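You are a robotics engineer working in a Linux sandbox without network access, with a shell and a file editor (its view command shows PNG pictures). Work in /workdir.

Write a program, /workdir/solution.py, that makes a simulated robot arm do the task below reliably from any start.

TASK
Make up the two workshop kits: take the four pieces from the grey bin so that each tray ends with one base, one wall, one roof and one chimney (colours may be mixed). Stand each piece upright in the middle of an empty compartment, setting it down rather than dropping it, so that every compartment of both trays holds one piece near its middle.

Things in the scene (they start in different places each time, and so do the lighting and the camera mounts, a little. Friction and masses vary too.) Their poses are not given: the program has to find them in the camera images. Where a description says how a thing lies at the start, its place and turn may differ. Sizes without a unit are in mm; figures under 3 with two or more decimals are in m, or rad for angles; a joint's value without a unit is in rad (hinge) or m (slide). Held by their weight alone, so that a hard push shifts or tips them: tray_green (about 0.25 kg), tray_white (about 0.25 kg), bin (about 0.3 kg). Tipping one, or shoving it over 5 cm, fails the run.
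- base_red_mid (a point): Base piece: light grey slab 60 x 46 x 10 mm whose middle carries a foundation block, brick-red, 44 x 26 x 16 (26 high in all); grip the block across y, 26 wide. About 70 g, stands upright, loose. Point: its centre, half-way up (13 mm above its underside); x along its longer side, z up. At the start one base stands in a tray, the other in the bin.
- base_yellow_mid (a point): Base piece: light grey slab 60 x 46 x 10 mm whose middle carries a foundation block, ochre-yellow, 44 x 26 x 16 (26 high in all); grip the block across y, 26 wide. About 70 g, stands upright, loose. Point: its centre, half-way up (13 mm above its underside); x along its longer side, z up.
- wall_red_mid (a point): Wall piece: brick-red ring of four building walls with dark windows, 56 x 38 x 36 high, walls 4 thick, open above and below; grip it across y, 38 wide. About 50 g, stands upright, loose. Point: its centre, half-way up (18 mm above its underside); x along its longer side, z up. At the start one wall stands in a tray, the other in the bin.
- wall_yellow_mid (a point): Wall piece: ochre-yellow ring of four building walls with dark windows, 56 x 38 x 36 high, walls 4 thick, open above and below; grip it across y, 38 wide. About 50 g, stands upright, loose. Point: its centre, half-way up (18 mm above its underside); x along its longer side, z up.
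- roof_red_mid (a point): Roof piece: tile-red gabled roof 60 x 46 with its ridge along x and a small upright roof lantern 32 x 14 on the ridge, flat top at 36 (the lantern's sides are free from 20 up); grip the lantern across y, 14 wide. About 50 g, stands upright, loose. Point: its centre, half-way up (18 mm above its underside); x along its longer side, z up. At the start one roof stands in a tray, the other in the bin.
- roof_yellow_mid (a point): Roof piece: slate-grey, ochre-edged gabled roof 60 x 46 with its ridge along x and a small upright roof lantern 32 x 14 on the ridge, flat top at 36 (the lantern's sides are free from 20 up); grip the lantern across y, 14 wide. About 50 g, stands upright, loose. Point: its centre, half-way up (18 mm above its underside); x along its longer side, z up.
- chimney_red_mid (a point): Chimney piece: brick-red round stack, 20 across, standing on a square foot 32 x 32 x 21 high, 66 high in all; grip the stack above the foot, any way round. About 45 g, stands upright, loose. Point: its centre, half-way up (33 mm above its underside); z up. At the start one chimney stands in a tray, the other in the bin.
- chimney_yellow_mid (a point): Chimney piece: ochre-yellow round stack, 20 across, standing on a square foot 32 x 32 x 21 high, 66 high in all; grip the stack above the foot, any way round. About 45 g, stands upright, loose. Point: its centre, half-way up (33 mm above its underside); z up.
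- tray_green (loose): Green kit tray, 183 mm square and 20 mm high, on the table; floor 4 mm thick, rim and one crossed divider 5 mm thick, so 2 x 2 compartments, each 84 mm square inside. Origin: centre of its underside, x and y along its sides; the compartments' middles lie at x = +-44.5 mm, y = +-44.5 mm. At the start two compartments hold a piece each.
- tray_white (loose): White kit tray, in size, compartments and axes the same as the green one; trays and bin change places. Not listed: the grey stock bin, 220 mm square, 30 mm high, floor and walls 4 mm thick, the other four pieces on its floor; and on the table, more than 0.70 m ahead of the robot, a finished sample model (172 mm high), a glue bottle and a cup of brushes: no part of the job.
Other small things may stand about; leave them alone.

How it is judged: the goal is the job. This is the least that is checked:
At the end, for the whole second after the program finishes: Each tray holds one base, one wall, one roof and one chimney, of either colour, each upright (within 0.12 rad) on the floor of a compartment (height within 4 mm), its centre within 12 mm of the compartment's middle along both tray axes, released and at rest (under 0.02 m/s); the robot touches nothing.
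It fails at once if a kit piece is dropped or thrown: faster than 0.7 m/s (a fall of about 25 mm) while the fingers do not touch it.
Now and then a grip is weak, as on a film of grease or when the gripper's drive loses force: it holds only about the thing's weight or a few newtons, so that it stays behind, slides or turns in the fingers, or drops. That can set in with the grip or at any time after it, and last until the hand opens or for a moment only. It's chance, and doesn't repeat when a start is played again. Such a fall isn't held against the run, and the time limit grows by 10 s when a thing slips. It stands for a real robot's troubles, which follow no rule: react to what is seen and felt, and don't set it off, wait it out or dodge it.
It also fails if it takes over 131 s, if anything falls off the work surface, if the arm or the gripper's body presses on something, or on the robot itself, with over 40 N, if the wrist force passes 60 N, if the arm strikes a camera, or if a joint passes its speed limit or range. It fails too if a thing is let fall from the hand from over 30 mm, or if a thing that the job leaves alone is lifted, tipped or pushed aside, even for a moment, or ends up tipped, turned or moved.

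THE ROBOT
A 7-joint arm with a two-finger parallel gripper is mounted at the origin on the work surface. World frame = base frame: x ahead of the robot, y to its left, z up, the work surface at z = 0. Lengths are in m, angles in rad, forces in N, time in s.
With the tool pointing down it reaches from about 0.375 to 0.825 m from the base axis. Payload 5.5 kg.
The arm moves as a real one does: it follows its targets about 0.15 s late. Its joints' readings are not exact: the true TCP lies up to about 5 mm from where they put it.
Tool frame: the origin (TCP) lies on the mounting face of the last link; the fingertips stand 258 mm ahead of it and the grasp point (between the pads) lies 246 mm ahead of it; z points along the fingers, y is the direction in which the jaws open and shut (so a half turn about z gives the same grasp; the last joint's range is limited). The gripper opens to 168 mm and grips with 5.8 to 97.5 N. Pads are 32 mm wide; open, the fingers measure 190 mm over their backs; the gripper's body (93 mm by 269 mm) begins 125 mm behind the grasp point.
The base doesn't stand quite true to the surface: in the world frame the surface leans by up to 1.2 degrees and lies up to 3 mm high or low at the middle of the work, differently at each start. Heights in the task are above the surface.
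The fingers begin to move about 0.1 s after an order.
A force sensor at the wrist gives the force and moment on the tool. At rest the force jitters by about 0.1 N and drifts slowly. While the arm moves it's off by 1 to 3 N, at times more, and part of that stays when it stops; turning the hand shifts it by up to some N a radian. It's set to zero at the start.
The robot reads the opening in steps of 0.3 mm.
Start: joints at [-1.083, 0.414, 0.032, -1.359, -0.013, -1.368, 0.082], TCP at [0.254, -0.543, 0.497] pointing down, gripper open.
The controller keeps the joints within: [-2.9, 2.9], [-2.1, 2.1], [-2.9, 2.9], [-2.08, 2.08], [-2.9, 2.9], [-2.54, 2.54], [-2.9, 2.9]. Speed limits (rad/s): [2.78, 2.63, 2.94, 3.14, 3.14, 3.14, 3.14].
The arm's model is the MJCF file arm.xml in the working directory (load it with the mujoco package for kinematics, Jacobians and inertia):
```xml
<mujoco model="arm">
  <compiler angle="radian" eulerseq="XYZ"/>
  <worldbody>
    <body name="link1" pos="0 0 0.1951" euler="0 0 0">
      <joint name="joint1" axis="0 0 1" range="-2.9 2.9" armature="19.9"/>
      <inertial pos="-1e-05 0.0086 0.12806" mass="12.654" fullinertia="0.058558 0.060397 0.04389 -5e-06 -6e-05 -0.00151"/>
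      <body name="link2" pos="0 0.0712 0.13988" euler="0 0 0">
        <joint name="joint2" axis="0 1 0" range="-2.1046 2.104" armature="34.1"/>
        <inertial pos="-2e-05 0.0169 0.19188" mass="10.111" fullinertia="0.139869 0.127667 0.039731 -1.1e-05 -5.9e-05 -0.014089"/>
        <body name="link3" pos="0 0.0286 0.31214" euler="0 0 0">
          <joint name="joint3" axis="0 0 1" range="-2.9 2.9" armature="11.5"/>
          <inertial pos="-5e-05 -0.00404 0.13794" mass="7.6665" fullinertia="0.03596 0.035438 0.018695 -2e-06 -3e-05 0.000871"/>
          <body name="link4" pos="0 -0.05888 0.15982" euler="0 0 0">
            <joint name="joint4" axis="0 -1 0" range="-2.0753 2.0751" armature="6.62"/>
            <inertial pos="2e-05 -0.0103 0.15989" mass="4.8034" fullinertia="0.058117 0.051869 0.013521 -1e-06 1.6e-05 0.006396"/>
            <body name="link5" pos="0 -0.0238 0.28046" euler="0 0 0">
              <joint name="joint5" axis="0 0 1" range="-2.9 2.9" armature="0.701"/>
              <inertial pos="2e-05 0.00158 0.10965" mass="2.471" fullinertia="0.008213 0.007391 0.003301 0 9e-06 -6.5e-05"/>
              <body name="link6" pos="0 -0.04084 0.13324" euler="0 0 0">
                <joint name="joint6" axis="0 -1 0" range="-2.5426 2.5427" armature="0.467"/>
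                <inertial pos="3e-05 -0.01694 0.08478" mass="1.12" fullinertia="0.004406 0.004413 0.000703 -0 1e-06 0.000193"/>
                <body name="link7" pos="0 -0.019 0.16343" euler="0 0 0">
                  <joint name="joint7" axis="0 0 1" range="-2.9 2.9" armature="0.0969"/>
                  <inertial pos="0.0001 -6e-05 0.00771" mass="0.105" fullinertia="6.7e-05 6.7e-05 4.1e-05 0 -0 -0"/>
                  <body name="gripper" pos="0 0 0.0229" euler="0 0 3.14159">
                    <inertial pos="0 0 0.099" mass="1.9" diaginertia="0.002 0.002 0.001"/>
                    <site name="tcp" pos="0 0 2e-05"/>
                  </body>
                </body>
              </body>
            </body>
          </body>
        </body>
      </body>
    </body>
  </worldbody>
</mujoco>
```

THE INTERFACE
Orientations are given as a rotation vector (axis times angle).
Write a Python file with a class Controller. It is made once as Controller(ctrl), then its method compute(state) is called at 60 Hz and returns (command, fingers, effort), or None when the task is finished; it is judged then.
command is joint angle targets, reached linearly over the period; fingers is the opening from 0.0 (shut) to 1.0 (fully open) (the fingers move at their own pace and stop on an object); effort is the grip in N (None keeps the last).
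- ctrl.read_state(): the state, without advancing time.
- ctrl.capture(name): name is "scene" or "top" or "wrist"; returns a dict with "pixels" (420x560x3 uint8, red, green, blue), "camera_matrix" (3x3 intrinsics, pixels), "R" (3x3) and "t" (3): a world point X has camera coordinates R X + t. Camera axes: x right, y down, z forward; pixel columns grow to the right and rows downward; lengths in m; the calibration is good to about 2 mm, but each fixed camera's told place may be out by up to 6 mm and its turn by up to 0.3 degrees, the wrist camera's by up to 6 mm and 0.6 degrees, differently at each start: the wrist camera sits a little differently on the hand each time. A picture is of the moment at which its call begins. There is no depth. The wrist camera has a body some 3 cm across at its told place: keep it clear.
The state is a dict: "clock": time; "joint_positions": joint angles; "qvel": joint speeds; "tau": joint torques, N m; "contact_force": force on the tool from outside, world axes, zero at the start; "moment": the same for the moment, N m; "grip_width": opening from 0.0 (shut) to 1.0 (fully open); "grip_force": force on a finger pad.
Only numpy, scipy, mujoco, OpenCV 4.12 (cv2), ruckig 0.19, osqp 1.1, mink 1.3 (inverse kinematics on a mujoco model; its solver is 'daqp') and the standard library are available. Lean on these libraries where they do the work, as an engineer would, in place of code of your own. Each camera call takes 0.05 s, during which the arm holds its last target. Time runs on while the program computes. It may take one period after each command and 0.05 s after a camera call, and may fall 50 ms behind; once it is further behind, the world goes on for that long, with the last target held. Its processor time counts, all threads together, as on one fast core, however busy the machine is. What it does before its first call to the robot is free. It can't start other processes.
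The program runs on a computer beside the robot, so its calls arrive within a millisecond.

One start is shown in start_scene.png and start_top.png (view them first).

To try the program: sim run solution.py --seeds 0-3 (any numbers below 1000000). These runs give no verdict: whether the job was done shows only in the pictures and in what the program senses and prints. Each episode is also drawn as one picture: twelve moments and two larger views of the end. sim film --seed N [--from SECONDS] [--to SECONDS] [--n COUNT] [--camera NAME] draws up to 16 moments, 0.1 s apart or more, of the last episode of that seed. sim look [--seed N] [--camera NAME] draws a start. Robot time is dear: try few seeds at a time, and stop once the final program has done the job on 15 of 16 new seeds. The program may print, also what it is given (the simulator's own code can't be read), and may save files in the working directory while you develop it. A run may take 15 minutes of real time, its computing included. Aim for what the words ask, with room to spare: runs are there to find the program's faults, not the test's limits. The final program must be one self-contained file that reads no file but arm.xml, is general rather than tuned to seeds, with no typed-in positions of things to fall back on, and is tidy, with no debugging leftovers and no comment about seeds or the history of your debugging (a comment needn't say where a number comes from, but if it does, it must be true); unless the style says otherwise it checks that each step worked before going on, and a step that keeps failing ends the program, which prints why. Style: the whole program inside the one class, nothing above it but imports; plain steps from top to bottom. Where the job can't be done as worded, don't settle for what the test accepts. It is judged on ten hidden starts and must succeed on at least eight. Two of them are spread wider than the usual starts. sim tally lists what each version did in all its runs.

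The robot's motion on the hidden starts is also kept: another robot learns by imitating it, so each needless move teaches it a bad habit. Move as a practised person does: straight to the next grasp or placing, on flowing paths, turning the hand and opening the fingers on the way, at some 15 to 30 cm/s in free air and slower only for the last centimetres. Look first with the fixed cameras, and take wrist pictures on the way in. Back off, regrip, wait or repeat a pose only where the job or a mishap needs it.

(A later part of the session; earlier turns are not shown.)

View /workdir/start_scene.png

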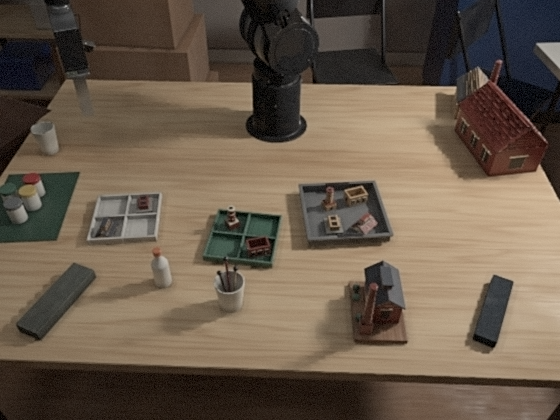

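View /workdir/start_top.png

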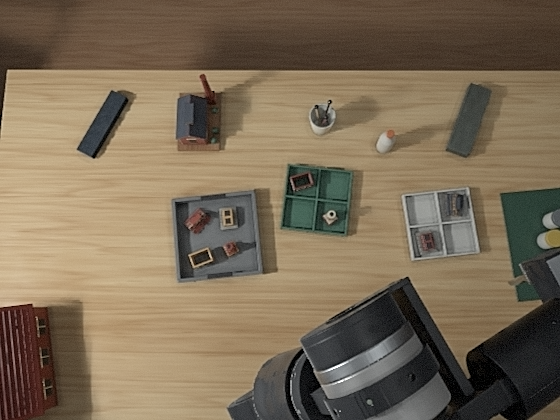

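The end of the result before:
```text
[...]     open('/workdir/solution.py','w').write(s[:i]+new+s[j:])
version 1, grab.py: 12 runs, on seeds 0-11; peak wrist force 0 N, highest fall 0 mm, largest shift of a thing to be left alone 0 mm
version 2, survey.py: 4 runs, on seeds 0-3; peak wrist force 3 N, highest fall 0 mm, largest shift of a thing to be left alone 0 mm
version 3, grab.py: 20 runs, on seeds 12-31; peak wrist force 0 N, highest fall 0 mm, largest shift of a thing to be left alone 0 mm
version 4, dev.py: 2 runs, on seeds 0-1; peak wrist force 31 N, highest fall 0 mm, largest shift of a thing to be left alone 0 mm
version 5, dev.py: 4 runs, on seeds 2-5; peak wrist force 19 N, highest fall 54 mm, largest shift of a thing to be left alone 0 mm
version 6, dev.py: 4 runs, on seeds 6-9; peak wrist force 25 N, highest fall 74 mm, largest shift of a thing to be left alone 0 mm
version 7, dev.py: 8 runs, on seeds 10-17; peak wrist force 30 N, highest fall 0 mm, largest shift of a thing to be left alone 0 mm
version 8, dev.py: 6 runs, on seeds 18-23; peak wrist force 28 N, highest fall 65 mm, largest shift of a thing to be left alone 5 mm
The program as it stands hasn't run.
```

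```bash
cd /workdir && sed -n 733,765p solution.py; sed -n 1000,1043p solution.py; ls -lt pics | head -20; ls -lt data | head -20; grep -l "shift" /tmp/bash_jobs.*/*/stdout | xargs ls -lt | head; sim --help
```

```text
        options = [(key, self.frame([0, 0, 0], yaw)) for key in self.shapes
                   for yaw in np.radians(range(0, 90, 30) if key[0] == "chimney" else range(0, 180, 18))]
        found = {(place, kind): [] for place in ("bin", "trays") for kind in self.KINDS}
        for name in self.BOX:
            span, scores = .08 if name == "bin" else .07, 0
            for view, frame in zip(views, frames[name]):
                scores += yield from self.match(view, frame @ self.frame([0, 0, self.FLOOR]), name, options, span, .0025)
            grid = np.stack(np.meshgrid(*[np.linspace(-span, span, scores.shape[1])] * 2), axis=2)
            for kind, (cell, middle) in itertools.product(self.KINDS, enumerate(self.CELLS)):
                inside = np.abs(grid - middle).max(axis=2) < (.045 if name == "bin" else .026)
                peaks = [(score[inside].max(), k) for k, score in enumerate(scores) if options[k][0][0] == kind]
                red, yellow = (max(peak for peak in peaks if options[peak[1]][0][1] == c) for c in ("red", "yellow"))
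                score, k = max(red, yellow)
                found["bin" if name == "bin" else "trays", kind].append(SimpleNamespace(
                    kind=kind, box=name, pose=self.frame([*grid[inside][scores[k][inside].argmax()], self.FLOOR]) @ options[k][1],
                    home=None if name == "bin" else (name, cell), tries=0, checked=False, last=False,
                    score=score, redness=red[0] - yellow[0]))

        def possible(pieces):
            return sum(p.box == "green" for p in pieces) == sum(p.box == "white" for p in pieces) and all(
                a.box != b.box or (np.linalg.norm(a.pose[:2, 3] - b.pose[:2, 3]) > .045 and (a.box == "bin" or a.home != b.home))
                for a, b in itertools.combinations(pieces, 2))

        for place in ("bin", "trays"):
            ranked = sorted(itertools.product(*[found[place, kind] for kind in self.KINDS]),
                            key=lambda pieces: -sum(p.score for p in pieces))
            self.pieces += next(filter(possible, ranked), ())
        if len(self.pieces) < 8:
            raise self.Failure("the eight pieces can't be told apart")
        for a, b in zip(self.pieces[:4], self.pieces[4:]):
            a.colour, b.colour = ("red", "yellow") if a.redness > b.redness else ("yellow", "red")

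    def refit_piece(self, view, piece, span, visible=.3, likeness=.47):
        return np.r_[(points.min(axis=0) + points.max(axis=0))[:2] / 2, points[:, 2].min()]

    def centre(self, piece):
        return self.apply(self.world(piece), np.array([0, 0, self.BLOCKS[piece.kind][-1][3] / 2000]))

    def cell_pose(self, cell):
        return self.boxes[cell[0]] @ self.frame([*self.CELLS[cell[1]], self.FLOOR])

    def floor_under(self, point):
        return next((name for name, box in self.boxes.items()
                     if np.abs((point - box[:3, 3]) @ box[:3, :2]).max() < self.BOX[name][0]), "table")

    @staticmethod
    def frame(position, yaw=0., pitch=0., roll=0.):
        pose = np.eye(4)
        pose[:3, 3] = position
        for turn in ((0., 0., yaw), (0., pitch, 0.), (roll, 0., 0.)):
            if any(turn):
                pose[:3, :3] = pose[:3, :3] @ cv2.Rodrigues(np.array(turn))[0]
        return pose

    def hand_frame(self, hand):
        return self.frame(hand[:3], *hand[3:]) * [1, -1, -1, 1]

    @staticmethod
    def hand_pose(frames):
        """The hand poses of tool frames; the yaw is taken within a half turn of the arm's bearing."""
        angles = Rotation.from_matrix(frames[:, :3, :3] * [1, -1, -1]).as_euler("ZYX")
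        bearing = np.arctan2(frames[:, 1, 3], frames[:, 0, 3])
        angles[:, 0] = bearing + (angles[:, 0] - bearing + np.pi) % (2 * np.pi) - np.pi
        return np.c_[frames[:, :3, 3], angles]

    @staticmethod
    def apply(pose, points):
        return points @ pose[:3, :3].T + pose[:3, 3]

    @staticmethod
    def project(matrix, points):
        image = points @ matrix[:, :3].T + matrix[:, 3]
        return image[..., :2] / image[..., 2:]

    @staticmethod
    def yaw_of(pose):
        return np.arctan2(pose[1, 0], pose[0, 0])
total 55220
-rw-r--r-- 1 agent agent 2045121 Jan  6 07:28 film_60_23.png
-rw-r--r-- 1 agent agent 2036502 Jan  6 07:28 film_60_22.png
-rw-r--r-- 1 agent agent 2049274 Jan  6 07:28 film_60_21.png
-rw-r--r-- 1 agent agent 2033054 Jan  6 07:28 film_60_20.png
-rw-r--r-- 1 agent agent 2034084 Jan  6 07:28 film_60_19.png
-rw-r--r-- 1 agent agent 1977550 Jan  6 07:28 film_60_18.png
-rw-r--r-- 1 agent agent 2024607 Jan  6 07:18 film_54_17.png
-rw-r--r-- 1 agent agent 1951204 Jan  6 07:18 film_54_16.png
-rw-r--r-- 1 agent agent 1955795 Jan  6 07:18 film_54_15.png
-rw-r--r-- 1 agent agent 1989812 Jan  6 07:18 film_54_14.png
-rw-r--r-- 1 agent agent 2032002 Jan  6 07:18 film_54_13.png
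-rw-r--r-- 1 agent agent 1953964 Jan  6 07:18 film_54_12.png
-rw-r--r-- 1 agent agent 2042706 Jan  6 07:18 film_54_11.png
-rw-r--r-- 1 agent agent 2005599 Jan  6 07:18 film_54_10.png
-rw-r--r-- 1 agent agent 2010048 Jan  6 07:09 film_46_9.png
-rw-r--r-- 1 agent agent 2000003 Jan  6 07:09 film_46_8.png
-rw-r--r-- 1 agent agent 2007034 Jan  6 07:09 film_46_7.png
-rw-r--r-- 1 agent agent 2028900 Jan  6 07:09 film_46_6.png
-rw-r--r-- 1 agent agent 1623477 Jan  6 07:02 film_42_5.png
total 238164
-rw-r--r-- 1 agent agent     6939 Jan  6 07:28 run_412866.txt
-rw-r--r-- 1 agent agent 22117391 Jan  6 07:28 run_412866.pkl
-rw-r--r-- 1 agent agent     8044 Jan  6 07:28 run_121788.txt
-rw-r--r-- 1 agent agent 28228155 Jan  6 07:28 run_121788.pkl
-rw-r--r-- 1 agent agent     5208 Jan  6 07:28 run_109457.txt
-rw-r--r-- 1 agent agent 20605536 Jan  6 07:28 run_109457.pkl
-rw-r--r-- 1 agent agent     5787 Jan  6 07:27 run_421835.txt
-rw-r--r-- 1 agent agent 22914439 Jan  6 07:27 run_421835.pkl
-rw-r--r-- 1 agent agent     5101 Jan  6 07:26 run_945420.txt
-rw-r--r-- 1 agent agent 16500285 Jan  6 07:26 run_945420.pkl
-rw-r--r-- 1 agent agent     5171 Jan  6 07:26 run_139714.txt
-rw-r--r-- 1 agent agent 16306233 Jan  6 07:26 run_139714.pkl
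-rw-r--r-- 1 agent agent  2118466 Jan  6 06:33 start_x798144.pkl
-rw-r--r-- 1 agent agent  2118466 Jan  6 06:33 start_x060853.pkl
-rw-r--r-- 1 agent agent  2118466 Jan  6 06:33 start_x098264.pkl
-rw-r--r-- 1 agent agent  2118466 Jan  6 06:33 start_x635940.pkl
-rw-r--r-- 1 agent agent  2118466 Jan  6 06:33 start_x622141.pkl
-rw-r--r-- 1 agent agent  2118466 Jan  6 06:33 start_x704047.pkl
-rw-r--r-- 1 agent agent  2118466 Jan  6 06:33 start_x279409.pkl
total 27192
-rw-r--r-- 1 agent agent 3550042 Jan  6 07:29 m.png
-rw-r--r-- 1 agent agent 2337153 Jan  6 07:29 m2.png
-rw-r--r-- 1 agent agent 2157655 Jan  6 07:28 m0.png
drwxr-xr-x 2 agent agent    4096 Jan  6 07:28 pics
drwxr-xr-x 2 agent agent    4096 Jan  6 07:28 data
-rw-r--r-- 1 agent agent   61407 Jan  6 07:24 dev.py
drwxr-xr-x 2 agent agent    4096 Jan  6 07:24 s2
-rw-r--r-- 1 agent agent   58964 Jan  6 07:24 solution.py
-rw-r--r-- 1 agent agent    1394 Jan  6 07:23 z.py
usage: sim [-h] {run,look,film,tally} ...

positional arguments:
  {run,look,film,tally}

options:
  -h, --help            show this help message and exit
```

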